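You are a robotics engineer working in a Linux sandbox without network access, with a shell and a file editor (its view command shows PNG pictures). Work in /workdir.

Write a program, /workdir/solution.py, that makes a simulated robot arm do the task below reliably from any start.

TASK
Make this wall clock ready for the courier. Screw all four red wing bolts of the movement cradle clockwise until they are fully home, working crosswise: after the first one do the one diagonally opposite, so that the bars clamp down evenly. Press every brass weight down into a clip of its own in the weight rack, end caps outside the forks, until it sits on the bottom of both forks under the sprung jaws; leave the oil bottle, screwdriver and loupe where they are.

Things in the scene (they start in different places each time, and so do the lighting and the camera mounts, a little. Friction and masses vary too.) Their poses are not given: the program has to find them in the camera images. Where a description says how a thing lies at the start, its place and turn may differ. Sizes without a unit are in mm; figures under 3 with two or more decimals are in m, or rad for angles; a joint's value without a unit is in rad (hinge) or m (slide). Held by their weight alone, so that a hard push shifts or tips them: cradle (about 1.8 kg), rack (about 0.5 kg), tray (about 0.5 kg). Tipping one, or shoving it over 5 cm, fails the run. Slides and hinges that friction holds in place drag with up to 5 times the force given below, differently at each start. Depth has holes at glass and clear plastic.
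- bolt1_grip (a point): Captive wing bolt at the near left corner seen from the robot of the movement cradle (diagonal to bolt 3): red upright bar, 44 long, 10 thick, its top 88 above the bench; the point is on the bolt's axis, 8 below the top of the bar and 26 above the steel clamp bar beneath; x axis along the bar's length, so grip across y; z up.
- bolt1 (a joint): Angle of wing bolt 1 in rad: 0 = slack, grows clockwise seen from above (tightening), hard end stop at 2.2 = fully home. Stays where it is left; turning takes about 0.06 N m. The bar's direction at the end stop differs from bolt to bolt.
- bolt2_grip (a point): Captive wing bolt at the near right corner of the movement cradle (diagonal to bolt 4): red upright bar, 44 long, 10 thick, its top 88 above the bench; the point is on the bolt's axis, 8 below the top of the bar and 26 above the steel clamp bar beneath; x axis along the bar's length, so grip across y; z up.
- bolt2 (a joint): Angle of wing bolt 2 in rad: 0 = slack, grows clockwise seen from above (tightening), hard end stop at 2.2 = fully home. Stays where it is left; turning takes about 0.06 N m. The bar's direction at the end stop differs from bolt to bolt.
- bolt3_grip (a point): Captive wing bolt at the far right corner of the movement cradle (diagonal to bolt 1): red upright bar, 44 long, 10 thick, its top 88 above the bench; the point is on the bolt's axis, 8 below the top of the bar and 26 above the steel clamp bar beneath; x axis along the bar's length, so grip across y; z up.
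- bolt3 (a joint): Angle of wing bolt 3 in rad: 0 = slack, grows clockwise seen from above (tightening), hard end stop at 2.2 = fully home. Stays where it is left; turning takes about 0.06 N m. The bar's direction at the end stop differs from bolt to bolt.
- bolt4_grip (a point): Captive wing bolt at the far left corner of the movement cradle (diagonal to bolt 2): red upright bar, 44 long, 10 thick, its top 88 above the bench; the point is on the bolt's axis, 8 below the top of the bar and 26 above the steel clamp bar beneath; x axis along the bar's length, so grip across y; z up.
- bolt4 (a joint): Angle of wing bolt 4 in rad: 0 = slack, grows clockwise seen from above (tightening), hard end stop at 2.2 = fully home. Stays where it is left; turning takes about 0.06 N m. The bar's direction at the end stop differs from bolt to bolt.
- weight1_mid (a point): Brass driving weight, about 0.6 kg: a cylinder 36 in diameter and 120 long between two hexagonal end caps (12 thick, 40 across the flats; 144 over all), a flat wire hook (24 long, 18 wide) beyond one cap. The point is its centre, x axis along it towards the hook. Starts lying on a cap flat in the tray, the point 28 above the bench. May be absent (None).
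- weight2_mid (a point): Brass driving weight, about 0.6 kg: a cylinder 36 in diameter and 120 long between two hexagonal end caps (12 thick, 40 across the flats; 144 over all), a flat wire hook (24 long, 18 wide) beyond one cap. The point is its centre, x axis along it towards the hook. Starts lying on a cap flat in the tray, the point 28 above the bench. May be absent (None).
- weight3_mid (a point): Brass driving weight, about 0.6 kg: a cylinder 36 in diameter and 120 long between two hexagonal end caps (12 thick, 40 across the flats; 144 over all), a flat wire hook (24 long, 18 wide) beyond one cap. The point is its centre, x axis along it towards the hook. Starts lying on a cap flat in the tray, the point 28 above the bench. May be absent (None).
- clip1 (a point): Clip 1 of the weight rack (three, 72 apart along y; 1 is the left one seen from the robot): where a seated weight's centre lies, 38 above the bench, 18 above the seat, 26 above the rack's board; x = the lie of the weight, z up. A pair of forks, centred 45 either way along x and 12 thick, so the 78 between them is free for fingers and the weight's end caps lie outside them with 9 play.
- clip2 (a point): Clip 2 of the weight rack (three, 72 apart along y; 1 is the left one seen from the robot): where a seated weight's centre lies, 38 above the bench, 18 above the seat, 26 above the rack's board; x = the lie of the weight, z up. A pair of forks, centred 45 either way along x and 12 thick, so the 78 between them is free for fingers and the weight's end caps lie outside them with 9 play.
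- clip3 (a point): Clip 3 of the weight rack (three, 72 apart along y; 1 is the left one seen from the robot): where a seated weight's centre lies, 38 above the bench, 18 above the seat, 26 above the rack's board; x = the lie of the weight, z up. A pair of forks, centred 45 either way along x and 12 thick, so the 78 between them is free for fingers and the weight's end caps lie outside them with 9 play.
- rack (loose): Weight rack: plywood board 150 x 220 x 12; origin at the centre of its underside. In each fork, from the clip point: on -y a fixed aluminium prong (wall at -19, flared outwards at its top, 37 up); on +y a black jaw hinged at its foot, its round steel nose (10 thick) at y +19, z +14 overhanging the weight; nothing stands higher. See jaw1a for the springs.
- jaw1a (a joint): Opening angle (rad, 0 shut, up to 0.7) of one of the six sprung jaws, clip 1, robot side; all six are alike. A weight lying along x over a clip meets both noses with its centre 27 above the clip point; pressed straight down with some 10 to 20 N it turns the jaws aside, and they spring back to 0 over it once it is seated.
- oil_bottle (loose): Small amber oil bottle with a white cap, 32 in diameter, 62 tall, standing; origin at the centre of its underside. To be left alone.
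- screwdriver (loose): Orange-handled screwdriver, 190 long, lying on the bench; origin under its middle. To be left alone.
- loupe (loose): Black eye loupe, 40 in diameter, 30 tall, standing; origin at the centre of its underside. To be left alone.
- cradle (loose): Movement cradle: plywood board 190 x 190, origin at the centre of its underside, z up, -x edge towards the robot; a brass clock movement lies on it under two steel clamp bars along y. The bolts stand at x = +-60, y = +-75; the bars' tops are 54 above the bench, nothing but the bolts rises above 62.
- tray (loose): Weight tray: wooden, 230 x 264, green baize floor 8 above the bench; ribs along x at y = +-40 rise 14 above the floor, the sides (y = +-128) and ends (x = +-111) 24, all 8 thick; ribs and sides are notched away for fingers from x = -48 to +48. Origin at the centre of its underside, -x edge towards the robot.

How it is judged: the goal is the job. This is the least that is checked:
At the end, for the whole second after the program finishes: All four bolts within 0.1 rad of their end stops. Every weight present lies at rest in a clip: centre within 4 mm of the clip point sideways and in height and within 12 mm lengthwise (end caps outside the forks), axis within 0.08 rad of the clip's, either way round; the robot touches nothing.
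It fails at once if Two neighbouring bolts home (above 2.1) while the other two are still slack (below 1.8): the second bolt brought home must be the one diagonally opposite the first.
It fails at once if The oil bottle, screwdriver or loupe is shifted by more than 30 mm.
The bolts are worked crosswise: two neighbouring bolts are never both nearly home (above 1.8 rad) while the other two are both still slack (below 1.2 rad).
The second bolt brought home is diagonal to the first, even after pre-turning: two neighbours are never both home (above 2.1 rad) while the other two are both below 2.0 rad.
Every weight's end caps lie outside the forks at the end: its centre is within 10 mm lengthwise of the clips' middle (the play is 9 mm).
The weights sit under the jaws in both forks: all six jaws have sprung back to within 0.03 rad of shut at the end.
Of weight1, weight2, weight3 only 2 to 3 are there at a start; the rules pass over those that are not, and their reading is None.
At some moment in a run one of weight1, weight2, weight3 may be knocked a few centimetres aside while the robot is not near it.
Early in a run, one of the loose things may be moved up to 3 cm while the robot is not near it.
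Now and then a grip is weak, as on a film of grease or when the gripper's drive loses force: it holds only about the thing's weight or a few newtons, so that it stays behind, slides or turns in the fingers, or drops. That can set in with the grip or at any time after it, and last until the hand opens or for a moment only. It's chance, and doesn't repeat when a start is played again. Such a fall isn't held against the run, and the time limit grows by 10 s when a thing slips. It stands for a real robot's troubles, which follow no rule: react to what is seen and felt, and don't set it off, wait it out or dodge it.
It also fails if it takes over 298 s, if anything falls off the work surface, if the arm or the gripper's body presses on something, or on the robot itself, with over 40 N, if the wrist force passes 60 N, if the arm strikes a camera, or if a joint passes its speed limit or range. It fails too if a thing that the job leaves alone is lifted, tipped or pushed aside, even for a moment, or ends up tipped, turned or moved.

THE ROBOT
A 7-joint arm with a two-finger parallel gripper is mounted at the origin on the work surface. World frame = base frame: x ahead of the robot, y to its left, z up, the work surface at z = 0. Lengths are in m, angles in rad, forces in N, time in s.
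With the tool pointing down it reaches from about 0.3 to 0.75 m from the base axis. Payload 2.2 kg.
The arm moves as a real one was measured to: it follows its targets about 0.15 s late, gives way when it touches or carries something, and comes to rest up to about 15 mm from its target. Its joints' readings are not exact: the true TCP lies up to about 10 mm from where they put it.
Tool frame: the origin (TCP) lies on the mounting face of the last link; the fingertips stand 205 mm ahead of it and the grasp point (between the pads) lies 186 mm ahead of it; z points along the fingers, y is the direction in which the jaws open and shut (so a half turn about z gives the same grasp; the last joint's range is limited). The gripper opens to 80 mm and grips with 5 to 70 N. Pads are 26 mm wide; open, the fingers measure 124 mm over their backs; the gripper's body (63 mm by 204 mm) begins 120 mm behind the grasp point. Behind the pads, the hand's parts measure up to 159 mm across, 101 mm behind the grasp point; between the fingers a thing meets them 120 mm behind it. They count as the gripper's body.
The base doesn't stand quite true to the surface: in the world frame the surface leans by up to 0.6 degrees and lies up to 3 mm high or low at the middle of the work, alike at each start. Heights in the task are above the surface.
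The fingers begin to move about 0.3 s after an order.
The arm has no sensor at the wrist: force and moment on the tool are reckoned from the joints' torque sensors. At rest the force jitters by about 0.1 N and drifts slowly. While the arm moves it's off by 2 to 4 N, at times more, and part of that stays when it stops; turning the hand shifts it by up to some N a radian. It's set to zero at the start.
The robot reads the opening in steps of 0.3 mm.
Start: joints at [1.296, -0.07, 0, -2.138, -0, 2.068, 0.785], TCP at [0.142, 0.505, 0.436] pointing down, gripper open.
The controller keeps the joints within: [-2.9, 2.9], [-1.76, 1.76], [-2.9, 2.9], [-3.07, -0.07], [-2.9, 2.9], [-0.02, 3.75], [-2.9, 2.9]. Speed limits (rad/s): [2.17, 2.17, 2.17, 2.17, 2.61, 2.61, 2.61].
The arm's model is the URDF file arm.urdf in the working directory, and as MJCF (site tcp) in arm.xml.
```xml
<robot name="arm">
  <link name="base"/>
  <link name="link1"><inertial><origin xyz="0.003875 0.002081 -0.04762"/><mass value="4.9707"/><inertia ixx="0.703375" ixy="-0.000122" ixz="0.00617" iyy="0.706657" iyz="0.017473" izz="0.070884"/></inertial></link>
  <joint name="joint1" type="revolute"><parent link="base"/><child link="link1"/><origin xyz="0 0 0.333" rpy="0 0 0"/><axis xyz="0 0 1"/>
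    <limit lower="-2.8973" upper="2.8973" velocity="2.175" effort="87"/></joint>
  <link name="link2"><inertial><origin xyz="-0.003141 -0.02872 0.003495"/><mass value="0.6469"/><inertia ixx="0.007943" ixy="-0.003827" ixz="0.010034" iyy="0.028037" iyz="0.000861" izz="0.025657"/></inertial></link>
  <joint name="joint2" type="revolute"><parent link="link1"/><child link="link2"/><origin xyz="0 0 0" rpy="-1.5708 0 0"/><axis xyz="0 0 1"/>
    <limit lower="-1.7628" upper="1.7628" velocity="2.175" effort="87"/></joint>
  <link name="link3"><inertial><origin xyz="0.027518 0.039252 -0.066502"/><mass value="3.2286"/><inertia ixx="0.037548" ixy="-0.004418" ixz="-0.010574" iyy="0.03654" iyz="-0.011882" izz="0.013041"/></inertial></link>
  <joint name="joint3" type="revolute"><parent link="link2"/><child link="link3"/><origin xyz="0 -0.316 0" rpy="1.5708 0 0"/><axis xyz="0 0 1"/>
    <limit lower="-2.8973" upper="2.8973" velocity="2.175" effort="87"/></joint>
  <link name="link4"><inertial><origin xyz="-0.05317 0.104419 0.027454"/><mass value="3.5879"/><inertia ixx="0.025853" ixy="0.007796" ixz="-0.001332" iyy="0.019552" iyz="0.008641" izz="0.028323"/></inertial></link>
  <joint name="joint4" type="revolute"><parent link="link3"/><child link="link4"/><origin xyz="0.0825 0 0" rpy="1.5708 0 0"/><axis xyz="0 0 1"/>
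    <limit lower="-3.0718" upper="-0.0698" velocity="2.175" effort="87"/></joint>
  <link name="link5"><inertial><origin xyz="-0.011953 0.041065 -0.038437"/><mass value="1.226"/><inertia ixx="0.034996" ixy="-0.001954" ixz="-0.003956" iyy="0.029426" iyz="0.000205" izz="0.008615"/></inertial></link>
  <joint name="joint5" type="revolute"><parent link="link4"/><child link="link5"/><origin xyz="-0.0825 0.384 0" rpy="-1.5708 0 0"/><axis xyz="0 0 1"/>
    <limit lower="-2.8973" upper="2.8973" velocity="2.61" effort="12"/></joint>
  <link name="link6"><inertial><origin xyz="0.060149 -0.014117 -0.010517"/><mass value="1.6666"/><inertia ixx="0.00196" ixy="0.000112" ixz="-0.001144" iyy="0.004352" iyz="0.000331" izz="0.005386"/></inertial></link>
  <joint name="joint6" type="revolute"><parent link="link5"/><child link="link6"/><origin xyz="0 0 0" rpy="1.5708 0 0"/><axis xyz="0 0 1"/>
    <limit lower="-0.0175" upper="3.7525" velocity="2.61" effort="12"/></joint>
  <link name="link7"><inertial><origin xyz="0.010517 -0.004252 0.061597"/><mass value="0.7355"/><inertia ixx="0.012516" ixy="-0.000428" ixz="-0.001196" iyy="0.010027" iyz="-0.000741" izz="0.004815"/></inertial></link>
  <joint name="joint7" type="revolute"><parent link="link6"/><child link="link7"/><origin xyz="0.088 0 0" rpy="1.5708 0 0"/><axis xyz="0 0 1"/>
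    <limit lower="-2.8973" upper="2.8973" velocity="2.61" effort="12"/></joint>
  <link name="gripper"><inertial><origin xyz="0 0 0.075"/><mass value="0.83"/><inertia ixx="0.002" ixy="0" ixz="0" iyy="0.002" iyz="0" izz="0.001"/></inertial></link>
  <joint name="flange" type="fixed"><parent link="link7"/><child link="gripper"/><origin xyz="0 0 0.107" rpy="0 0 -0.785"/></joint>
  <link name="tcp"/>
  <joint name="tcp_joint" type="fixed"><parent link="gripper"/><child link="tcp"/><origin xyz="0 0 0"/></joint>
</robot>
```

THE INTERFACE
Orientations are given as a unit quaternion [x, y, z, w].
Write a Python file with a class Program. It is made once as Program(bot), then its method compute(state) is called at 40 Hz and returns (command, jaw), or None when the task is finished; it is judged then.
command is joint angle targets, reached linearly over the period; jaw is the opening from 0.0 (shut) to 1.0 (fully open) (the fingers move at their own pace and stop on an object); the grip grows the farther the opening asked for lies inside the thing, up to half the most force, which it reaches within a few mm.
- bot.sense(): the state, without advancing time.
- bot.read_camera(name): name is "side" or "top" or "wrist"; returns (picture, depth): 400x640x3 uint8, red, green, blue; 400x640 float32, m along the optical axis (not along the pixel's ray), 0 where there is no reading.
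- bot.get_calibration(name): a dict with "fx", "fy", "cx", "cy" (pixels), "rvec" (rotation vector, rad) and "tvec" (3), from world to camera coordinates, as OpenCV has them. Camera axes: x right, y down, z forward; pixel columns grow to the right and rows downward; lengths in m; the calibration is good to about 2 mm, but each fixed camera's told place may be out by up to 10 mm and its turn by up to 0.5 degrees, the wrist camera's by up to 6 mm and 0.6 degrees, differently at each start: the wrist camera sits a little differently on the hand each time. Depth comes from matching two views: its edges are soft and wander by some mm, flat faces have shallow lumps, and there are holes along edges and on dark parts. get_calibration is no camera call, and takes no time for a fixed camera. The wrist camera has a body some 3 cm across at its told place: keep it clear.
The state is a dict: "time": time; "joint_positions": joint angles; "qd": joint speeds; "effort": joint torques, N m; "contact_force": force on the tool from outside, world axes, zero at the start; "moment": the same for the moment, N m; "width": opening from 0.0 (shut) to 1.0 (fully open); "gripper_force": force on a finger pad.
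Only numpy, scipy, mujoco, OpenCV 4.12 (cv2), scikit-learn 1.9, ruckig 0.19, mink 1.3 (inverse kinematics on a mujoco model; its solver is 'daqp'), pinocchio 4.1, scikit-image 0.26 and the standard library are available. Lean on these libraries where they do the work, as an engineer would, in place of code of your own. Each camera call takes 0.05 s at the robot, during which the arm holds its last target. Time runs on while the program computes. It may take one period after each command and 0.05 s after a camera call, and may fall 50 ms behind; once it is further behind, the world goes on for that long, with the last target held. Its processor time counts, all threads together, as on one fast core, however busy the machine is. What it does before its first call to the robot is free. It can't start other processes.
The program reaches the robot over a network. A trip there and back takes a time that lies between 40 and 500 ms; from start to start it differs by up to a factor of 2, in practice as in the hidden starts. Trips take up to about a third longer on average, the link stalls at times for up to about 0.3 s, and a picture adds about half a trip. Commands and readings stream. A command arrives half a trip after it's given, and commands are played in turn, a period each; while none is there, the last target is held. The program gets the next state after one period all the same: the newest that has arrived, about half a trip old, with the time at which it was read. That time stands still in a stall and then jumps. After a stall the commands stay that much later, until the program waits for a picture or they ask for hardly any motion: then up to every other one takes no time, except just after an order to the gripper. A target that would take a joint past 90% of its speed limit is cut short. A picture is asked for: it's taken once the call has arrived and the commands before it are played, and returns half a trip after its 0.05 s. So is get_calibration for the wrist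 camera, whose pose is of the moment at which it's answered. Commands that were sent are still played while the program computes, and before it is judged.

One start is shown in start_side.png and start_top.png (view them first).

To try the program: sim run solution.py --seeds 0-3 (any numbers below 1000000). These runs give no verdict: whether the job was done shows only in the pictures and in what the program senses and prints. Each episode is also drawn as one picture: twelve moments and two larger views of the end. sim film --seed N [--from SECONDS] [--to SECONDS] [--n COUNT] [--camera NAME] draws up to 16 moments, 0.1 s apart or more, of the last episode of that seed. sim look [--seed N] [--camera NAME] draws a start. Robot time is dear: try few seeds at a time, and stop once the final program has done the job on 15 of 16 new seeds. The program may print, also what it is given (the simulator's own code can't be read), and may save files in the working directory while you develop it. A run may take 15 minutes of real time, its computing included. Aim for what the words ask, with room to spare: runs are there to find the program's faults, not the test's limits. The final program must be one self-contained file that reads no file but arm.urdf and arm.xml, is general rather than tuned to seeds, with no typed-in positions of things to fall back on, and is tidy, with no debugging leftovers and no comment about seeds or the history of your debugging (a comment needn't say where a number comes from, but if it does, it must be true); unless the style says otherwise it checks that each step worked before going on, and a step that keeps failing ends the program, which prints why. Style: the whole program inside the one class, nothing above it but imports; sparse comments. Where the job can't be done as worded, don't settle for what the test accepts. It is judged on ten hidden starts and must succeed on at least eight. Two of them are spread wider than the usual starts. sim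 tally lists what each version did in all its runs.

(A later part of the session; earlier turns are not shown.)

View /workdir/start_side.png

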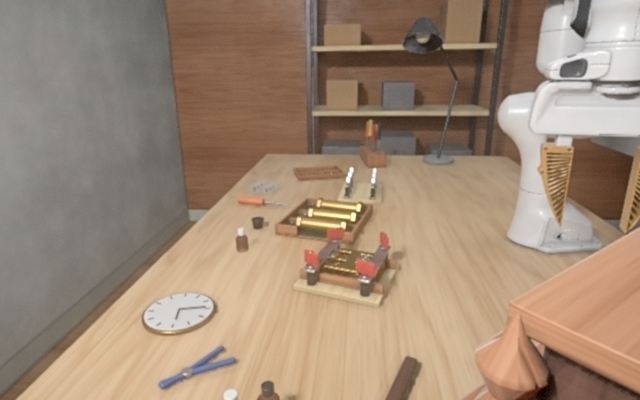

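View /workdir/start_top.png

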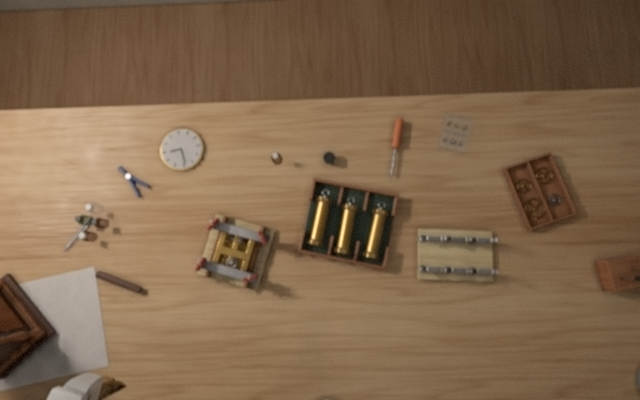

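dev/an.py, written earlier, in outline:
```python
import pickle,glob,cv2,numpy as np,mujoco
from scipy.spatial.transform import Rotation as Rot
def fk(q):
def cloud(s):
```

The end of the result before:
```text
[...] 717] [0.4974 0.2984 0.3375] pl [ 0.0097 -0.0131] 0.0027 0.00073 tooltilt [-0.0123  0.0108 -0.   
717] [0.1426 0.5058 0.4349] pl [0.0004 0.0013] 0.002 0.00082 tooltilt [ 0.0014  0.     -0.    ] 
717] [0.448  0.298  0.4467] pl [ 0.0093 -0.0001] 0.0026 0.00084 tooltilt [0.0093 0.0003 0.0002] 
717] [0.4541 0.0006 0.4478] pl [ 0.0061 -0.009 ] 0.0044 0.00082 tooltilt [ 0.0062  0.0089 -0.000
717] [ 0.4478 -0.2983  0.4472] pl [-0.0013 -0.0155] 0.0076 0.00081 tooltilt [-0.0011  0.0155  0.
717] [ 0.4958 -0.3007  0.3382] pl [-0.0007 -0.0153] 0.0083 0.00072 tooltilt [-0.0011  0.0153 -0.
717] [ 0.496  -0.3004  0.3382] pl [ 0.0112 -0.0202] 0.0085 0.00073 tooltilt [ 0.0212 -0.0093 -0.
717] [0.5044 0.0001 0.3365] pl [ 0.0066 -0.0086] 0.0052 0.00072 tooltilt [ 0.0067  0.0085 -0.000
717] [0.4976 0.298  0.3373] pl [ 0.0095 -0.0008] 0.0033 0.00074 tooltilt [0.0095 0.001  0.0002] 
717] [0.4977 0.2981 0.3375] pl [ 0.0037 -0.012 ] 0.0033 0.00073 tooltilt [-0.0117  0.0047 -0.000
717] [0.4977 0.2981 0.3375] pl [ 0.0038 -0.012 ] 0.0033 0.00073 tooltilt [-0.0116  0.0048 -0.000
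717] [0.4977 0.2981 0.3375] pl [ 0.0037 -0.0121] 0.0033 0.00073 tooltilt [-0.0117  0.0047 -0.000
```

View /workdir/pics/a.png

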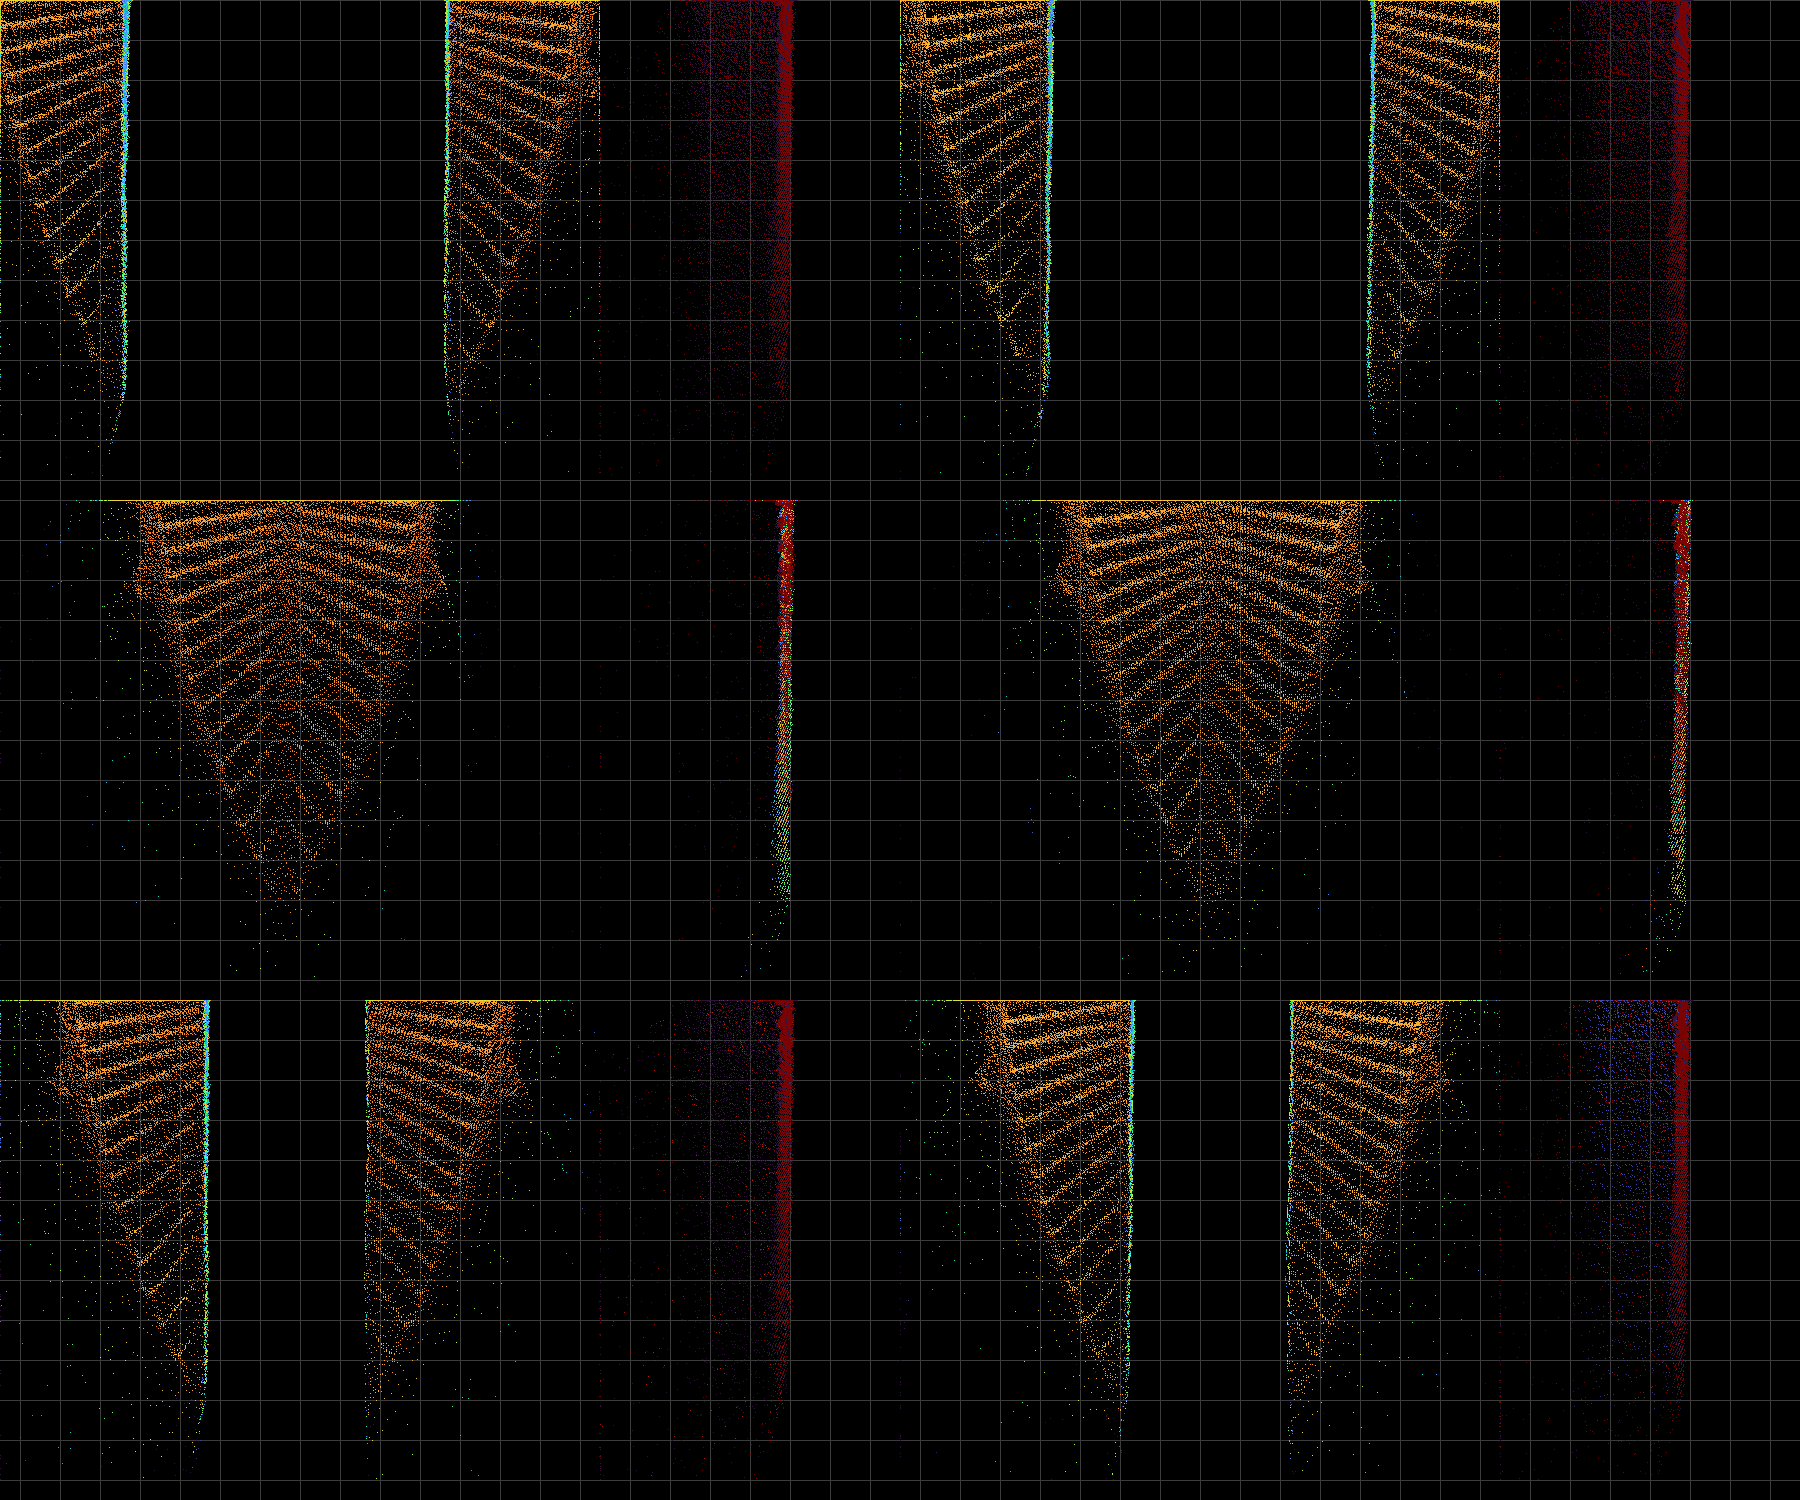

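```bash
cd /workdir; cat > dev/an2.py <<'E'
import sys;sys.path.insert(0,'dev')
from an import *
for f in sorted(glob.glob('data/ex_*'))[:2]:
  sh,log=pickle.load(open(f,'rb'))
  for st,q,j in log[::6]:
    if not(14<st['time']<22 or st['time']>30.1): continue
    p,R=fk(st['joint_positions']);p1,R1=fk(q)
    print('%.2f'%st['time'],(p-p1)*1000,Rot.from_matrix(R@R1.T).as_rotvec(),'q7 %.3f qd %.2f e7 %.3f'%(st['joint_positions'][6],st['qd'][6],st['effort'][6]),st['contact_force'].round(1),st['moment'].round(2),j,round(st['width'],3),round(st['gripper_force'],1))
E
python dev/an2.py | cut -c 1-170; sim film --seed 0 --camera top --n 12
```

```text
14.03 [-4.2408 -0.6893 -1.7469] [0.0062 0.0098 0.0238] q7 0.216 qd -0.00 e7 0.567 [-4.4  0.6  0.6] [ 0.03  0.09 -0.03] 1.0 1.001 0.0
14.17 [-4.2386 -0.6891 -1.7517] [0.0062 0.0098 0.0238] q7 0.216 qd -0.00 e7 0.477 [-4.5  0.7  0.8] [ 0.04  0.09 -0.03] 1.0 1.001 0.0
14.32 [-4.2403 -0.6927 -1.7469] [0.0062 0.0098 0.0238] q7 0.216 qd 0.00 e7 0.438 [-4.7  0.7  0.7] [ 0.03  0.09 -0.03] 1.0 1.001 0.0
15.06 [-4.2357 -0.6881 -1.742 ] [0.0062 0.0097 0.0326] q7 0.216 qd 0.00 e7 0.367 [-4.5  0.9  0.6] [ 0.04  0.09 -0.03] 1.0 1.001 0.0
15.20 [-4.2396 -0.6905 -1.7465] [0.0064 0.0096 0.0727] q7 0.217 qd 0.02 e7 0.520 [-4.5  0.8  0.6] [ 0.04  0.11 -0.03] 1.0 1.001 0.0
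15.36 [-4.2395 -0.6896 -1.7492] [0.0068 0.0094 0.145 ] q7 0.231 qd 0.18 e7 0.517 [-4.3  0.7  0.4] [ 0.03  0.1  -0.03] 1.0 1.001 0.0
15.51 [-4.2377 -0.6866 -1.7452] [0.0072 0.0091 0.2332] q7 0.277 qd 0.44 e7 0.448 [-4.5  0.3 -0.3] [ 0.04  0.16 -0.09] 1.0 1.001 0.0
15.66 [-4.2348 -0.6825 -1.7475] [0.0076 0.0088 0.3182] q7 0.366 qd 0.75 e7 0.362 [-5.6  0.9 -0.6] [ 0.08  0.22 -0.11] 1.0 1.001 0.0
15.81 [-4.1914 -0.6076 -1.7498] [0.0081 0.0084 0.4246] q7 0.460 qd 0.75 e7 0.528 [-5.5  1.8 -0.7] [ 0.12  0.21 -0.07] 1.0 1.001 0.0
15.95 [-4.1754 -0.5811 -1.7478] [0.0084 0.0081 0.499 ] q7 0.596 qd 1.12 e7 0.224 [-6.2  1.4  0.1] [ 0.08  0.17 -0.2 ] 1.0 1.001 0.0
16.11 [-4.1124 -0.4758 -1.7497] [0.0084 0.0081 0.5037] q7 0.792 qd 1.33 e7 0.174 [-5.9  1.5  0.7] [ 0.06  0.12 -0.26] 1.0 1.001 0.0
16.26 [-4.0524 -0.3807 -1.7443] [0.0083 0.0082 0.4735] q7 0.997 qd 1.38 e7 -0.033 [-7.  4.  0.] [ 0.19  0.18 -0.34] 1.0 1.001 0.0
16.41 [-4.0296 -0.3415 -1.7468] [0.008  0.0085 0.4054] q7 1.199 qd 1.30 e7 -0.072 [-6.2  3.5  0.7] [ 0.13  0.12 -0.39] 1.0 1.001 0.0
16.56 [-4.0252 -0.3361 -1.7477] [0.0075 0.0088 0.31  ] q7 1.381 qd 1.11 e7 -0.091 [-6.4  5.  -0.3] [ 0.21  0.13 -0.47] 1.0 1.001 0.0
16.71 [-4.0279 -0.3359 -1.7517] [0.007  0.0092 0.204 ] q7 1.528 qd 0.84 e7 -0.269 [-6.7  5.2  1. ] [ 0.13  0.13 -0.57] 1.0 1.001 0.0
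16.86 [-4.0281 -0.3383 -1.7489] [0.0066 0.0095 0.1099] q7 1.631 qd 0.53 e7 -0.203 [-5.8  6.9  0.1] [ 0.25  0.08 -0.55] 1.0 1.001 0.0
17.00 [-4.0259 -0.3362 -1.7452] [0.0063 0.0097 0.0545] q7 1.686 qd 0.26 e7 -0.235 [-6.6  5.8  0.2] [ 0.22  0.1  -0.62] 1.0 1.001 0.0
17.15 [-4.0252 -0.3361 -1.7457] [0.0062 0.0097 0.0311] q7 1.709 qd 0.07 e7 -0.077 [-6.1  6.5  0.7] [ 0.2   0.09 -0.62] 1.0 1.001 0.0
17.30 [-4.0266 -0.3334 -1.751 ] [0.0062 0.0098 0.0254] q7 1.715 qd 0.02 e7 -0.106 [-6.4  6.7  0.7] [ 0.19  0.1  -0.61] 1.0 1.001 0.0
17.46 [-4.0226 -0.335  -1.7442] [0.0062 0.0098 0.0241] q7 1.716 qd 0.00 e7 -0.093 [-6.   6.5  0.6] [ 0.21  0.09 -0.59] 1.0 1.001 0.0
17.61 [-4.0236 -0.3313 -1.7552] [0.0062 0.0098 0.0239] q7 1.717 qd 0.00 e7 -0.038 [-6.1  6.6  0.5] [ 0.21  0.09 -0.6 ] 1.0 1.001 0.0
17.76 [-4.0232 -0.3339 -1.7492] [0.0062 0.0098 0.0238] q7 1.717 qd 0.00 e7 -0.037 [-6.   6.7  0.5] [ 0.22  0.09 -0.59] 1.0 1.001 0.0
17.91 [-4.0263 -0.3339 -1.7482] [0.0062 0.0098 0.0238] q7 1.717 qd -0.00 e7 -0.042 [-6.   6.6  0.6] [ 0.21  0.09 -0.59] 1.0 1.001 0.0
18.05 [-4.0255 -0.335  -1.751 ] [0.0062 0.0098 0.0238] q7 1.717 qd 0.00 e7 0.042 [-6.1  6.7  0.6] [ 0.2   0.09 -0.6 ] 1.0 1.001 0.0
18.80 [-4.0683 -0.4824 -1.7525] [0.0062 0.0098 0.023 ] q7 1.717 qd -0.00 e7 -0.117 [-6.1  6.5  0.5] [ 0.2   0.1  -0.61] 1.0 1.001 0.0
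18.95 [-5.1341 -4.046  -1.8303] [0.0061 0.0098 0.0059] q7 1.717 qd 0.00 e7 0.041 [-5.9  6.6  0.5] [ 0.21  0.1  -0.59] 1.0 1.001 0.0
19.10 [ -8.2155 -15.2263  -2.0833] [ 0.0058  0.01   -0.0488] q7 1.717 qd -0.00 e7 -0.325 [-6.1  6.2  0.6] [ 0.15  0.11 -0.58] 1.0 1.001 0.0
19.25 [-10.8235 -32.0087  -2.4948] [ 0.0053  0.0103 -0.1422] q7 1.717 qd 0.00 e7 -0.942 [-5.9  4.9  0.6] [ 0.1   0.12 -0.54] 1.0 1.001 0.0
19.40 [ -8.9586 -48.9092  -3.0693] [ 0.0052  0.0106 -0.2471] q7 1.701 qd -0.25 e7 -1.025 [-5.4  3.5 -0. ] [ 0.11  0.08 -0.5 ] 1.0 1.001 0.0
19.55 [ -3.4508 -63.3215  -5.5771] [ 0.0064  0.0159 -0.33  ] q7 1.644 qd -0.50 e7 -0.890 [-5.   4.2  0.4] [ 0.06  0.05 -0.45] 1.0 1.001 0.0
19.68 [  2.4067 -76.0441  -7.0949] [ 0.0067  0.0231 -0.4067] q7 1.567 qd -0.61 e7 -0.972 [-7.   3.2  0.2] [ 0.1   0.07 -0.57] 1.0 1.001 0.0
19.85 [  9.6085 -74.7012  -5.8014] [ 0.0057  0.0297 -0.4219] q7 1.449 qd -0.80 e7 -0.708 [-4.9  2.4 -0.9] [ 0.17  0.07 -0.35] 1.0 1.001 0.0
19.99 [ 15.404  -71.1485  -4.5571] [ 0.0034  0.0323 -0.4255] q7 1.331 qd -0.86 e7 -0.661 [-5.7  2.4 -0.1] [ 0.15  0.08 -0.35] 1.0 1.001 0.0
20.15 [ 18.5863 -56.4927  -4.1718] [ 0.0013  0.0327 -0.3706] q7 1.195 qd -0.85 e7 -0.577 [-5.3  1.9 -0.3] [ 0.19  0.08 -0.25] 1.0 1.001 0.0
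20.30 [ 18.2442 -41.5827  -3.9888] [-0.0001  0.032  -0.299 ] q7 1.072 qd -0.77 e7 -0.608 [-5.4  2.1 -1.2] [ 0.23  0.15 -0.18] 1.0 1.001 0.0
20.44 [ 15.2996 -27.0966  -3.7842] [-0.0008  0.0306 -0.2185] q7 0.972 qd -0.63 e7 -0.598 [-4.2  0.8  0.3] [ 0.14  0.06 -0.16] 1.0 1.001 0.0
20.60 [ 10.1567 -11.5154  -3.6658] [-0.0008  0.0286 -0.1221] q7 0.887 qd -0.44 e7 -0.717 [-5.4  0.2  0.6] [ 0.1   0.07 -0.21] 1.0 1.001 0.0
20.74 [ 6.3476 -2.4741 -3.5851] [-0.0005  0.0267 -0.0576] q7 0.838 qd -0.26 e7 -0.546 [-5.5  0.6  0.8] [ 0.11  0.08 -0.14] 1.0 1.001 0.0
20.89 [ 4.5428  0.4696 -3.4741] [-0.0003  0.0251 -0.0253] q7 0.811 qd -0.11 e7 -0.636 [-4.6 -0.2 -0.9] [ 0.1   0.19 -0.15] 1.0 1.001 0.0
21.04 [ 4.3531  0.1931 -3.4768] [-0.0002  0.0244 -0.0167] q7 0.802 qd -0.03 e7 -0.549 [-4.5 -0.1 -0.3] [ 0.05  0.14 -0.12] 1.0 1.001 0.0
21.20 [ 4.3746  0.117  -3.4593] [-0.0002  0.0242 -0.0147] q7 0.800 qd -0.00 e7 -0.609 [-3.8 -0.4 -0.5] [ 0.05  0.14 -0.13] 1.0 1.001 0.0
21.34 [ 4.3743  0.1197 -3.4593] [-0.0002  0.0242 -0.0143] q7 0.800 qd -0.00 e7 -0.623 [-4.1 -0.3 -0.6] [ 0.05  0.13 -0.12] 1.0 1.001 0.0
21.49 [ 4.371   0.1193 -3.467 ] [-0.0002  0.0242 -0.0142] q7 0.799 qd 0.00 e7 -0.677 [-4.1 -0.3 -0.5] [ 0.05  0.13 -0.12] 1.0 1.001 0.0
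21.64 [ 4.3724  0.1161 -3.4654] [-0.0002  0.0242 -0.0142] q7 0.799 qd 0.00 e7 -0.589 [-3.9 -0.2 -0.3] [ 0.05  0.12 -0.13] 1.0 1.001 0.0
21.79 [ 4.3734  0.1197 -3.465 ] [-0.0002  0.0242 -0.0142] q7 0.799 qd 0.00 e7 -0.610 [-3.9 -0.1 -0.5] [ 0.04  0.12 -0.12] 1.0 1.001 0.0
21.95 [ 4.373   0.1182 -3.4622] [-0.0002  0.0242 -0.0142] q7 0.799 qd -0.00 e7 -0.748 [-3.9 -0.3 -0.5] [ 0.06  0.12 -0.12] 1.0 1.001 0.0
30.33 [-2.5822 -1.5635 -2.4713] [ 0.014 -0.018 -0.014] q7 -0.161 qd 0.00 e7 -0.553 [ 1.2  1.2 -1.3] [-0.13  0.02 -0.07] 0.0 1.001 0.0
30.48 [-2.5832 -1.5576 -2.4656] [ 0.014 -0.018 -0.014] q7 -0.161 qd -0.00 e7 -0.548 [ 1.4  1.3 -1.4] [-0.13  0.02 -0.06] 0.0 1.001 0.0
30.63 [-2.5823 -1.562  -2.4683] [ 0.014 -0.018 -0.014] q7 -0.161 qd 0.00 e7 -0.680 [ 1.6  1.2 -1.3] [-0.13  0.02 -0.07] 0.0 1.001 0.0
30.78 [-2.5802 -1.563  -2.465 ] [ 0.014 -0.018 -0.014] q7 -0.161 qd -0.00 e7 -0.656 [ 1.4  1.5 -1.2] [-0.13  0.02 -0.07] 0.0 0.895 0.0
30.93 [-2.5837 -1.5603 -2.4685] [ 0.014 -0.018 -0.014] q7 -0.161 qd -0.00 e7 -0.601 [ 1.5  1.3 -1.3] [-0.13  0.02 -0.07] 0.0 0.724 0.0
31.07 [-2.5825 -1.5632 -2.4681] [ 0.014 -0.018 -0.014] q7 -0.161 qd 0.00 e7 -0.538 [ 1.4  1.4 -1.3] [-0.13  0.02 -0.07] 0.0 0.535 0.0
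31.23 [-2.5814 -1.563  -2.4678] [ 0.014 -0.018 -0.014] q7 -0.161 qd -0.00 e7 -0.555 [ 1.3  1.2 -1.4] [-0.13  0.02 -0.07] 0.0 0.338 0.0
31.38 [-2.5833 -1.5605 -2.464 ] [ 0.014 -0.018 -0.014] q7 -0.161 qd 0.00 e7 -0.402 [ 1.4  1.2 -1.4] [-0.13  0.02 -0.08] 0.0 0.164 0.0
31.53 [-2.586  -1.5557 -2.4706] [ 0.014 -0.018 -0.014] q7 -0.161 qd 0.00 e7 -0.548 [ 1.4  1.3 -1.3] [-0.13  0.02 -0.06] 0.0 0.011 0.0
31.68 [-2.5797 -1.5634 -2.4668] [ 0.014 -0.018 -0.014] q7 -0.161 qd -0.00 e7 -0.667 [ 1.3  1.3 -1.2] [-0.13  0.02 -0.07] 0.0 0.007 0.0
31.83 [-2.5875 -1.5559 -2.4685] [ 0.014 -0.018 -0.014] q7 -0.161 qd 0.00 e7 -0.569 [ 1.3  1.4 -1.2] [-0.14  0.02 -0.06] 0.0 0.007 0.0
31.98 [-2.5836 -1.56   -2.4675] [ 0.014 -0.018 -0.014] q7 -0.161 qd -0.00 e7 -0.479 [ 1.3  1.4 -1.2] [-0.13  0.02 -0.06] 0.0 0.007 0.0
32.13 [-2.5813 -1.5648 -2.4676] [ 0.014 -0.018 -0.014] q7 -0.161 qd 0.00 e7 -0.517 [ 1.3  1.3 -1.2] [-0.13  0.03 -0.05] 0.0 0.007 0.0
32.28 [-2.5831 -1.5603 -2.467 ] [ 0.014 -0.018 -0.014] q7 -0.161 qd 0.00 e7 -0.586 [ 1.3  1.4 -1.4] [-0.12  0.02 -0.06] 0.5 0.007 0.0
32.71 [-2.583  -1.561  -2.4696] [ 0.014 -0.018 -0.014] q7 -0.161 qd -0.00 e7 -0.443 [ 1.1  1.4 -1.2] [-0.12  0.03 -0.06] 0.5 0.007 0.0
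32.85 [-2.5796 -1.5634 -2.4675] [ 0.014 -0.018 -0.014] q7 -0.161 qd -0.00 e7 -0.552 [ 1.1  1.2 -1.3] [-0.13  0.02 -0.05] 0.5 0.007 0.0
33.01 [-2.5831 -1.562  -2.4674] [ 0.014 -0.018 -0.014] q7 -0.161 qd -0.00 e7 -0.531 [ 1.2  1.4 -1.3] [-0.13  0.02 -0.05] 0.5 0.055 0.0
33.15 [-2.5816 -1.5664 -2.4683] [ 0.014 -0.018 -0.014] q7 -0.161 qd -0.00 e7 -0.419 [ 1.2  1.2 -1.1] [-0.13  0.02 -0.05] 0.5 0.222 0.0
33.31 [-2.5812 -1.5583 -2.464 ] [ 0.014 -0.018 -0.014] q7 -0.161 qd -0.00 e7 -0.551 [ 1.2  1.2 -1.2] [-0.12  0.02 -0.05] 0.5 0.419 0.0
33.45 [-2.5794 -1.5643 -2.4681] [ 0.014 -0.018 -0.014] q7 -0.161 qd 0.00 e7 -0.578 [ 1.3  1.3 -1.3] [-0.12  0.03 -0.05] 0.5 0.495 0.0
33.60 [-2.586  -1.56   -2.4716] [ 0.014 -0.018 -0.014] q7 -0.161 qd 0.00 e7 -0.585 [ 1.   1.3 -1.2] [-0.12  0.03 -0.05] 0.5 0.499 0.0
33.75 [-2.5806 -1.5627 -2.4668] [ 0.014 -0.018 -0.014] q7 -0.161 qd -0.00 e7 -0.563 [ 1.   1.3 -1.4] [-0.12  0.03 -0.05] 0.5 0.499 0.0
33.91 [-2.583  -1.5603 -2.4685] [ 0.014 -0.018 -0.014] q7 -0.161 qd -0.00 e7 -0.514 [ 1.1  1.3 -1.2] [-0.13  0.03 -0.04] 0.5 0.499 0.0
14.07 [-4.239  -0.711  -1.7621] [0.0062 0.0098 0.0238] q7 0.216 qd -0.00 e7 0.277 [ 3.8 -5.7 -0.1] [-0.93 -0.62 -0.25] 1.0 1.001 0.0
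14.22 [-4.2366 -0.7099 -1.7614] [0.0062 0.0098 0.0238] q7 0.216 qd -0.00 e7 0.307 [ 3.7 -5.7  0. ] [-0.93 -0.62 -0.25] 1.0 1.001 0.0
14.92 [-4.2395 -0.7143 -1.7604] [0.0062 0.0098 0.0326] q7 0.216 qd -0.00 e7 0.191 [ 3.9 -5.8 -0.1] [-0.95 -0.63 -0.24] 1.0 1.001 0.0
15.07 [-4.2344 -0.7078 -1.7619] [0.0064 0.0096 0.0722] q7 0.217 qd 0.03 e7 0.322 [ 3.7 -5.8 -0.1] [-0.97 -0.62 -0.24] 1.0 1.001 0.0
15.22 [-4.233  -0.7053 -1.7594] [0.0068 0.0094 0.1435] q7 0.232 qd 0.19 e7 0.222 [ 3.6 -6.   0.3] [-0.98 -0.58 -0.23] 1.0 1.001 0.0
15.37 [-4.2355 -0.7084 -1.7625] [0.0072 0.0091 0.2294] q7 0.280 qd 0.46 e7 0.199 [ 3.8 -6.  -1. ] [-1.04 -0.64 -0.25] 1.0 1.001 0.0
15.52 [-4.2277 -0.6972 -1.7599] [0.0075 0.0088 0.3119] q7 0.372 qd 0.76 e7 0.276 [ 3.2 -6.8 -0.4] [-1.11 -0.54 -0.26] 1.0 1.001 0.0
15.67 [-4.1853 -0.6259 -1.7611] [0.0078 0.0086 0.3762] q7 0.509 qd 1.05 e7 0.099 [ 5.1 -6.3 -1.5] [-1.09 -0.84 -0.36] 1.0 1.001 0.0
15.82 [-4.1115 -0.5086 -1.7539] [0.008  0.0085 0.4121] q7 0.683 qd 1.26 e7 0.105 [ 3.1 -7.7 -0.9] [-1.28 -0.51 -0.34] 1.0 1.001 0.0
15.97 [-4.0574 -0.4158 -1.7603] [0.008  0.0085 0.4143] q7 0.882 qd 1.37 e7 -0.056 [ 3.8 -8.2 -0.5] [-1.35 -0.63 -0.4 ] 1.0 1.001 0.0
16.12 [-4.0282 -0.3675 -1.7609] [0.0079 0.0085 0.3907] q7 1.080 qd 1.33 e7 -0.008 [ 1.7 -9.6 -0.4] [-1.57 -0.3  -0.43] 1.0 1.001 0.0
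16.27 [-4.0211 -0.3546 -1.7591] [0.0076 0.0088 0.3307] q7 1.274 qd 1.23 e7 -0.152 [  1.4 -10.6   0.4] [-1.69 -0.3  -0.48] 1.0 1.001 0.0
16.40 [-4.0185 -0.3514 -1.7624] [0.0073 0.009  0.265 ] q7 1.426 qd 1.04 e7 -0.132 [  0.2 -11.5  -1.2] [-1.88 -0.06 -0.52] 1.0 1.001 0.0
16.57 [-4.0145 -0.3499 -1.7576] [0.0068 0.0093 0.1587] q7 1.573 qd 0.68 e7 -0.259 [  0.6 -10.7  -0.8] [-1.78 -0.11 -0.52] 1.0 1.001 0.0
16.71 [-4.0202 -0.3528 -1.7618] [0.0065 0.0096 0.0987] q7 1.642 qd 0.42 e7 -0.200 [ -0.9 -10.6  -1. ] [-1.76  0.15 -0.49] 1.0 1.001 0.0
16.87 [-4.0176 -0.3544 -1.7549] [0.0063 0.0097 0.048 ] q7 1.692 qd 0.21 e7 -0.095 [ -0.3 -11.5  -0.6] [-1.91  0.01 -0.53] 1.0 1.001 0.0
17.02 [-4.0155 -0.3483 -1.759 ] [0.0062 0.0098 0.0295] q7 1.711 qd 0.06 e7 -0.097 [ -0.3 -12.5  -0.7] [-2.08  0.02 -0.57] 1.0 1.001 0.0
17.17 [-4.0167 -0.3478 -1.7602] [0.0062 0.0098 0.025 ] q7 1.715 qd 0.01 e7 0.052 [ -0.5 -12.2  -0.2] [-2.01  0.01 -0.54] 1.0 1.001 0.0
17.32 [-4.0203 -0.3557 -1.7598] [0.0062 0.0098 0.024 ] q7 1.716 qd 0.00 e7 -0.053 [ -0.4 -12.3  -0.5] [-2.03  0.01 -0.55] 1.0 1.001 0.0
17.47 [-4.0162 -0.3479 -1.7613] [0.0062 0.0098 0.0238] q7 1.717 qd 0.00 e7 -0.096 [ -0.4 -12.6  -0.4] [-2.06  0.02 -0.56] 1.0 1.001 0.0
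17.62 [-4.016  -0.3523 -1.7586] [0.0062 0.0098 0.0238] q7 1.717 qd 0.00 e7 -0.057 [ -0.5 -12.6  -0.6] [-2.07  0.04 -0.56] 1.0 1.001 0.0
17.76 [-4.0187 -0.3532 -1.7588] [0.0062 0.0098 0.0238] q7 1.717 qd -0.00 e7 -0.095 [ -0.7 -12.4  -0.4] [-2.06  0.05 -0.57] 1.0 1.001 0.0
17.92 [-4.0178 -0.3495 -1.7636] [0.0062 0.0098 0.0238] q7 1.717 qd -0.00 e7 -0.119 [ -0.7 -12.4  -0.5] [-2.05  0.05 -0.56] 1.0 1.001 0.0
18.65 [-4.064  -0.5033 -1.7637] [0.0062 0.0098 0.023 ] q7 1.717 qd -0.00 e7 -0.133 [ -0.5 -12.4  -0.7] [-2.07  0.03 -0.56] 1.0 1.001 0.0
18.79 [-5.1274 -4.0603 -1.8443] [0.0061 0.0098 0.0059] q7 1.717 qd 0.00 e7 -0.143 [ -0.5 -12.6  -0.6] [-2.07  0.04 -0.55] 1.0 1.001 0.0
18.95 [ -8.2487 -15.313   -2.0883] [ 0.0058  0.01   -0.0489] q7 1.717 qd -0.00 e7 -0.233 [ -0.5 -13.   -0.9] [-2.15  0.03 -0.57] 1.0 1.001 0.0
19.10 [-10.8773 -32.1226  -2.5103] [ 0.0053  0.0103 -0.1424] q7 1.717 qd 0.00 e7 -0.823 [ -0.5 -12.4  -0.2] [-2.02  0.02 -0.53] 1.0 1.001 0.0
19.26 [ -8.875  -48.7863  -3.088 ] [ 0.0052  0.0107 -0.2469] q7 1.701 qd -0.25 e7 -1.128 [ -0.3 -12.8  -0.7] [-2.09 -0.02 -0.56] 1.0 1.001 0.0
19.41 [ -3.5164 -63.4716  -5.596 ] [ 0.0064  0.016  -0.33  ] q7 1.644 qd -0.50 e7 -0.950 [  1.1 -12.2  -0.6] [-1.99 -0.26 -0.52] 1.0 1.001 0.0
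19.54 [  2.443  -75.9208  -7.1061] [ 0.0067  0.0231 -0.4056] q7 1.566 qd -0.66 e7 -0.934 [  2.3 -11.7  -0.6] [-1.87 -0.45 -0.49] 1.0 1.001 0.0
19.70 [  9.8754 -74.5245  -5.9445] [ 0.0057  0.0299 -0.4231] q7 1.450 qd -0.80 e7 -0.947 [  2.2 -12.   -0.9] [-2.   -0.41 -0.5 ] 1.0 1.001 0.0
19.86 [ 15.4568 -65.7742  -4.5113] [ 0.0035  0.0324 -0.4026] q7 1.317 qd -0.87 e7 -0.853 [ 3.2 -9.8 -0.9] [-1.65 -0.55 -0.43] 1.0 1.001 0.0
20.01 [ 18.2533 -54.392   -4.1269] [ 0.0014  0.0326 -0.3596] q7 1.187 qd -0.85 e7 -0.885 [ 3.8 -8.2 -1.4] [-1.41 -0.68 -0.37] 1.0 1.001 0.0
20.16 [ 17.8288 -39.832   -3.992 ] [-0.0001  0.0319 -0.2893] q7 1.065 qd -0.76 e7 -0.804 [ 5.  -8.3 -1. ] [-1.41 -0.86 -0.38] 1.0 1.001 0.0
20.30 [ 14.914  -25.6912  -3.7995] [-0.0008  0.0305 -0.2107] q7 0.966 qd -0.62 e7 -0.584 [ 4.3 -5.9  0.3] [-0.96 -0.8  -0.29] 1.0 1.001 0.0
20.46 [  9.863  -10.7144  -3.6765] [-0.0007  0.0285 -0.1169] q7 0.883 qd -0.43 e7 -0.743 [ 4.8 -5.5 -1.3] [-0.97 -0.85 -0.28] 1.0 1.001 0.0
20.61 [ 6.0353 -1.8398 -3.5626] [-0.0005  0.0265 -0.0522] q7 0.834 qd -0.24 e7 -0.681 [ 4.9 -4.9 -0.9] [-0.85 -0.87 -0.28] 1.0 1.001 0.0
20.76 [ 4.4695  0.4929 -3.464 ] [-0.0003  0.0249 -0.0236] q7 0.810 qd -0.09 e7 -0.729 [ 5.  -5.1 -0.2] [-0.82 -0.85 -0.27] 1.0 1.001 0.0
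20.90 [ 4.3514  0.1779 -3.4769] [-0.0002  0.0243 -0.0165] q7 0.802 qd -0.03 e7 -0.745 [ 4.6 -5.4 -0.6] [-0.88 -0.79 -0.25] 1.0 1.001 0.0
21.06 [ 4.3699  0.1147 -3.4606] [-0.0002  0.0242 -0.0146] q7 0.800 qd -0.00 e7 -0.776 [ 4.4 -5.4 -0.5] [-0.86 -0.78 -0.25] 1.0 1.001 0.0
21.21 [ 4.3687  0.1105 -3.4653] [-0.0002  0.0242 -0.0143] q7 0.800 qd -0.00 e7 -0.722 [ 4.4 -5.2 -0.5] [-0.85 -0.78 -0.25] 1.0 1.001 0.0
21.36 [ 4.3718  0.1109 -3.4626] [-0.0001  0.0242 -0.0142] q7 0.799 qd -0.00 e7 -0.818 [ 4.5 -5.2 -0.4] [-0.84 -0.78 -0.25] 1.0 1.001 0.0
21.51 [ 4.3707  0.1158 -3.4657] [-0.0002  0.0242 -0.0142] q7 0.799 qd 0.00 e7 -0.791 [ 4.4 -5.  -0.4] [-0.83 -0.78 -0.25] 1.0 1.001 0.0
21.66 [ 4.371   0.1106 -3.4623] [-0.0002  0.0242 -0.0142] q7 0.799 qd 0.00 e7 -0.820 [ 4.4 -5.1 -0.5] [-0.84 -0.78 -0.26] 1.0 1.001 0.0
21.81 [ 4.3695  0.1095 -3.4659] [-0.0002  0.0242 -0.0142] q7 0.799 qd 0.00 e7 -0.823 [ 4.4 -5.1 -0.5] [-0.83 -0.78 -0.25] 1.0 1.001 0.0
30.15 [-2.2776 -1.8932 -2.5443] [ 0.0129 -0.0185 -0.0143] q7 -0.161 qd -0.00 e7 -0.510 [-1.2  1.2 -0.4] [ 0.15  0.18 -0.04] 0.0 1.001 0.0
30.35 [-2.2784 -1.89   -2.5376] [ 0.0129 -0.0185 -0.0143] q7 -0.161 qd -0.00 e7 -0.576 [-1.   1.4 -0.6] [ 0.15  0.18 -0.03] 0.0 1.001 0.0
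30.50 [-2.2795 -1.89   -2.5415] [ 0.0129 -0.0185 -0.0143] q7 -0.161 qd -0.00 e7 -0.493 [-0.9  1.3 -0.5] [ 0.15  0.17 -0.04] 0.0 1.001 0.0
30.65 [-2.2793 -1.8903 -2.5429] [ 0.0129 -0.0185 -0.0143] q7 -0.161 qd -0.00 e7 -0.516 [-0.9  1.4 -0.4] [ 0.15  0.16 -0.04] 0.0 1.001 0.0
30.80 [-2.2801 -1.8879 -2.5406] [ 0.0129 -0.0185 -0.0143] q7 -0.161 qd 0.00 e7 -0.439 [-1.   1.3 -0.6] [ 0.16  0.18 -0.04] 0.0 0.895 0.0
30.95 [-2.277  -1.8903 -2.5388] [ 0.0129 -0.0185 -0.0143] q7 -0.161 qd 0.00 e7 -0.603 [-1.1  1.3 -0.2] [ 0.15  0.17 -0.04] 0.0 0.713 0.0
31.09 [-2.28   -1.8889 -2.5428] [ 0.0129 -0.0185 -0.0143] q7 -0.161 qd 0.00 e7 -0.488 [-0.9  1.2 -0.6] [ 0.15  0.18 -0.03] 0.0 0.535 0.0
31.25 [-2.278  -1.8891 -2.5363] [ 0.0129 -0.0185 -0.0143] q7 -0.161 qd 0.00 e7 -0.491 [-0.9  1.2 -0.5] [ 0.15  0.17 -0.03] 0.0 0.338 0.0
31.40 [-2.2848 -1.8858 -2.5441] [ 0.0129 -0.0185 -0.0143] q7 -0.161 qd 0.00 e7 -0.522 [-0.9  1.3 -0.3] [ 0.15  0.17 -0.04] 0.0 0.153 0.0
31.55 [-2.2826 -1.8847 -2.5382] [ 0.0129 -0.0185 -0.0143] q7 -0.161 qd -0.00 e7 -0.511 [-0.9  1.2 -0.3] [ 0.15  0.17 -0.04] 0.0 0.011 0.0
31.70 [-2.2793 -1.8913 -2.5412] [ 0.0129 -0.0185 -0.0143] q7 -0.161 qd 0.00 e7 -0.503 [-0.9  1.3 -0.4] [ 0.16  0.16 -0.04] 0.0 0.007 0.0
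31.82 [-2.2793 -1.8913 -2.5444] [ 0.0129 -0.0185 -0.0143] q7 -0.161 qd 0.00 e7 -0.635 [-0.9  1.3 -0.2] [ 0.15  0.17 -0.03] 0.0 0.007 0.0
31.98 [-2.2794 -1.8909 -2.5411] [ 0.0129 -0.0185 -0.0143] q7 -0.161 qd -0.00 e7 -0.497 [-0.9  1.3 -0.3] [ 0.15  0.16 -0.03] 0.0 0.007 0.0
32.14 [-2.28   -1.8857 -2.5383] [ 0.0129 -0.0185 -0.0143] q7 -0.161 qd -0.00 e7 -0.505 [-0.9  1.2 -0.3] [ 0.14  0.15 -0.04] 0.5 0.007 0.0
32.55 [-2.2807 -1.8905 -2.5446] [ 0.0129 -0.0185 -0.0143] q7 -0.161 qd 0.00 e7 -0.569 [-0.9  1.2 -0.4] [ 0.15  0.16 -0.05] 0.5 0.007 0.0
32.70 [-2.2756 -1.894  -2.5395] [ 0.0129 -0.0185 -0.0143] q7 -0.161 qd -0.00 e7 -0.551 [-0.9  1.2 -0.3] [ 0.14  0.17 -0.04] 0.5 0.007 0.0
32.85 [-2.2785 -1.8921 -2.5447] [ 0.0129 -0.0185 -0.0143] q7 -0.161 qd -0.00 e7 -0.575 [-1.2  1.1 -0.2] [ 0.15  0.19 -0.04] 0.5 0.055 0.0
33.00 [-2.28   -1.889  -2.5403] [ 0.0129 -0.0185 -0.0143] q7 -0.161 qd 0.00 e7 -0.529 [-1.   1.2 -0. ] [ 0.15  0.19 -0.04] 0.5 0.233 0.0
33.15 [-2.2815 -1.8891 -2.5466] [ 0.0129 -0.0185 -0.0143] q7 -0.161 qd -0.00 e7 -0.425 [-1.   1.2 -0.1] [ 0.15  0.19 -0.04] 0.5 0.419 0.0
33.30 [-2.282  -1.8886 -2.5467] [ 0.0129 -0.0185 -0.0143] q7 -0.161 qd 0.00 e7 -0.565 [-1.   1.2 -0.3] [ 0.14  0.19 -0.03] 0.5 0.495 0.0
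33.44 [-2.2778 -1.8935 -2.541 ] [ 0.0129 -0.0185 -0.0143] q7 -0.161 qd 0.00 e7 -0.553 [-0.9  1.3 -0.1] [ 0.15  0.19 -0.05] 0.5 0.499 0.0
33.60 [-2.2783 -1.8912 -2.5414] [ 0.0129 -0.0185 -0.0143] q7 -0.161 qd -0.00 e7 -0.586 [-0.9  1.1 -0.2] [ 0.15  0.18 -0.04] 0.5 0.499 0.0
33.75 [-2.2796 -1.89   -2.5436] [ 0.0129 -0.0185 -0.0143] q7 -0.161 qd -0.00 e7 -0.537 [-1.   1.2 -0.2] [ 0.15  0.18 -0.05] 0.5 0.499 0.0
picture: /workdir/pics/part_0_0.png
```

View /workdir/pics/part_0_0.png

```bash
cd /workdir; cat > dev/an3.py <<'E'
import sys;sys.path.insert(0,'dev')
from an import *
from scipy.optimize import least_squares
sh,log=pickle.load(open(sorted(glob.glob('data/ex_*'))[0],'rb'))
t=np.array([l[0]['time'] for l in log]);Q=np.array([l[0]['joint_positions'] for l in log]);C=np.array([l[1] for l in log]);V=np.array([l[0]['qd'] for l in log]);E=np.array([l[0]['effort'] for l in log])
rows=[]
for i in range(len(t)):
    if np.abs(V[i]).max()<.004 and np.abs(C[i]-C[max(0,i-25)]).max()<1e-9 and i>30:
        fk(Q[i]);mujoco.mj_comPos(m,d);J=np.zeros((6,7));mujoco.mj_jacSite(m,d,J[:3],J[3:],0);d.qvel[:]=0;mujoco.mj_forward(m,d)
        rows.append((J,C[i]-Q[i],E[i]-d.qfrc_bias,Q[i]))
A=[];b=[]
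for J,e,tau,q in rows:
    A.append(np.c_[np.diag(e),J[:3].T@J[:3]@e,J[3:].T@J[3:]@e,np.eye(7)]);b.append(tau)
A=np.vstack(A);b=np.hstack(b);x=np.linalg.lstsq(A,b,rcond=None)[0];print(x,(A@x-b).reshape(-1,7).std(0))
for r in rows[::20]: print(r[1],r[2].round(2))
E
python dev/an3.py
```

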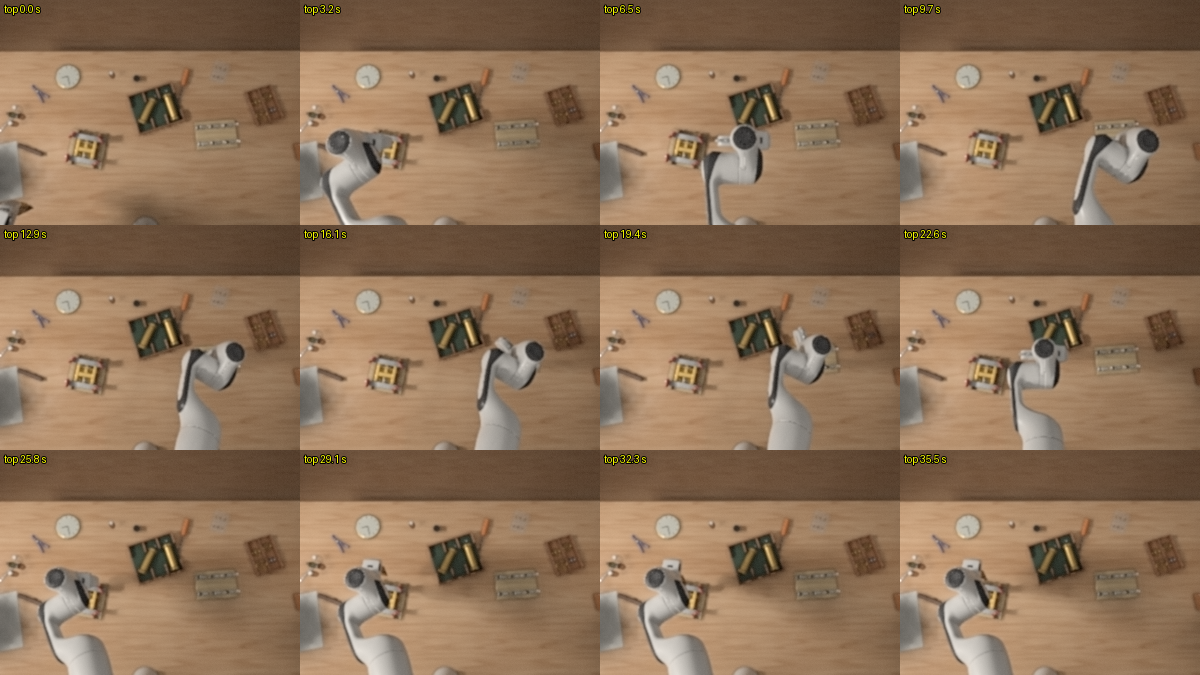

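```text
[  31.2573  -37.3741   56.393    -1.8397 1524.5371   19.3692  -22.4362 1655.2433   47.6318   -0.2888    0.9154   -0.2888   -0.1427    0.0352    0.0772
   -0.2153] [0.7043 0.5812 0.7158 0.3664 0.4889 0.2089 0.1394]
[-0.0146  0.0114  0.0155  0.0275 -0.     -0.039   0.0264] [-2.83  0.06 -1.5   2.59 -0.04 -0.46  0.47]
[-0.0146  0.0114  0.0155  0.0275 -0.     -0.039   0.0264] [-2.82 -0.13 -1.56  2.73 -0.13 -0.49  0.41]
[-0.0162 -0.0171  0.0143 -0.013  -0.      0.0056 -0.0137] [-1.03 -1.34  0.34  0.52 -0.26  0.41 -0.32]
[-0.0144  0.0068  0.0138  0.0173 -0.     -0.0166 -0.0123] [ 1.16 -0.6   2.48  2.74  0.16  0.4  -0.47]
[ 0.0051  0.0045 -0.0004  0.0085 -0.      0.0076  0.0286] [ 2.43 -0.44  2.23  2.46  0.34  1.05  0.37]
[ 0.0051  0.0045 -0.0004  0.0085 -0.      0.0076  0.0286] [ 2.43 -0.47  2.07  2.59  0.32  1.2   0.41]
[ 0.0044  0.0045 -0.0004  0.0085 -0.      0.0076  0.0279] [ 0.14 -0.63 -0.02  4.07 -0.2   1.79 -0.04]
[ 0.0144 -0.0214 -0.0146 -0.0224 -0.      0.0252 -0.0144] [ 1.3  -2.65 -0.07  1.42 -0.26  1.41 -0.59]
[ 0.0148  0.0084 -0.0135  0.0252 -0.     -0.039   0.0262] [-0.68 -0.29 -1.79  2.65  0.13 -0.64  0.55]
[ 0.0148  0.0084 -0.0135  0.0252 -0.     -0.039   0.0262] [-0.74 -0.35 -1.92  2.64  0.08 -0.54  0.51]
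[ 0.013   0.0084 -0.0133  0.0247 -0.     -0.039  -0.014 ] [ 0.93 -1.1  -0.36  1.68 -0.32 -0.98 -0.64]
[ 0.013   0.0084 -0.0133  0.0247 -0.     -0.039  -0.0139] [ 0.81 -1.14 -0.41  1.8  -0.09 -0.95 -0.59]
[ 0.013   0.0084 -0.0133  0.0247  0.     -0.039  -0.0139] [ 0.79 -1.14 -0.31  1.86 -0.25 -1.   -0.54]
[ 0.013   0.0084 -0.0133  0.0247 -0.     -0.039  -0.0139] [ 0.75 -1.2  -0.46  1.85 -0.13 -1.   -0.59]
[ 0.013   0.0084 -0.0133  0.0247 -0.     -0.039  -0.0139] [ 0.59 -1.   -0.42  1.9  -0.24 -1.07 -0.49]
[ 0.013   0.0084 -0.0133  0.0247 -0.     -0.039  -0.0139] [ 0.57 -1.08 -0.52  1.83 -0.18 -0.93 -0.55]
[ 0.013   0.0084 -0.0133  0.0247 -0.     -0.039  -0.0139] [ 0.62 -1.07 -0.52  1.79 -0.14 -0.9  -0.45]
[ 0.013   0.0084 -0.0133  0.0247 -0.     -0.039  -0.0139] [ 0.71 -1.13 -0.58  1.87 -0.28 -1.   -0.58]
```

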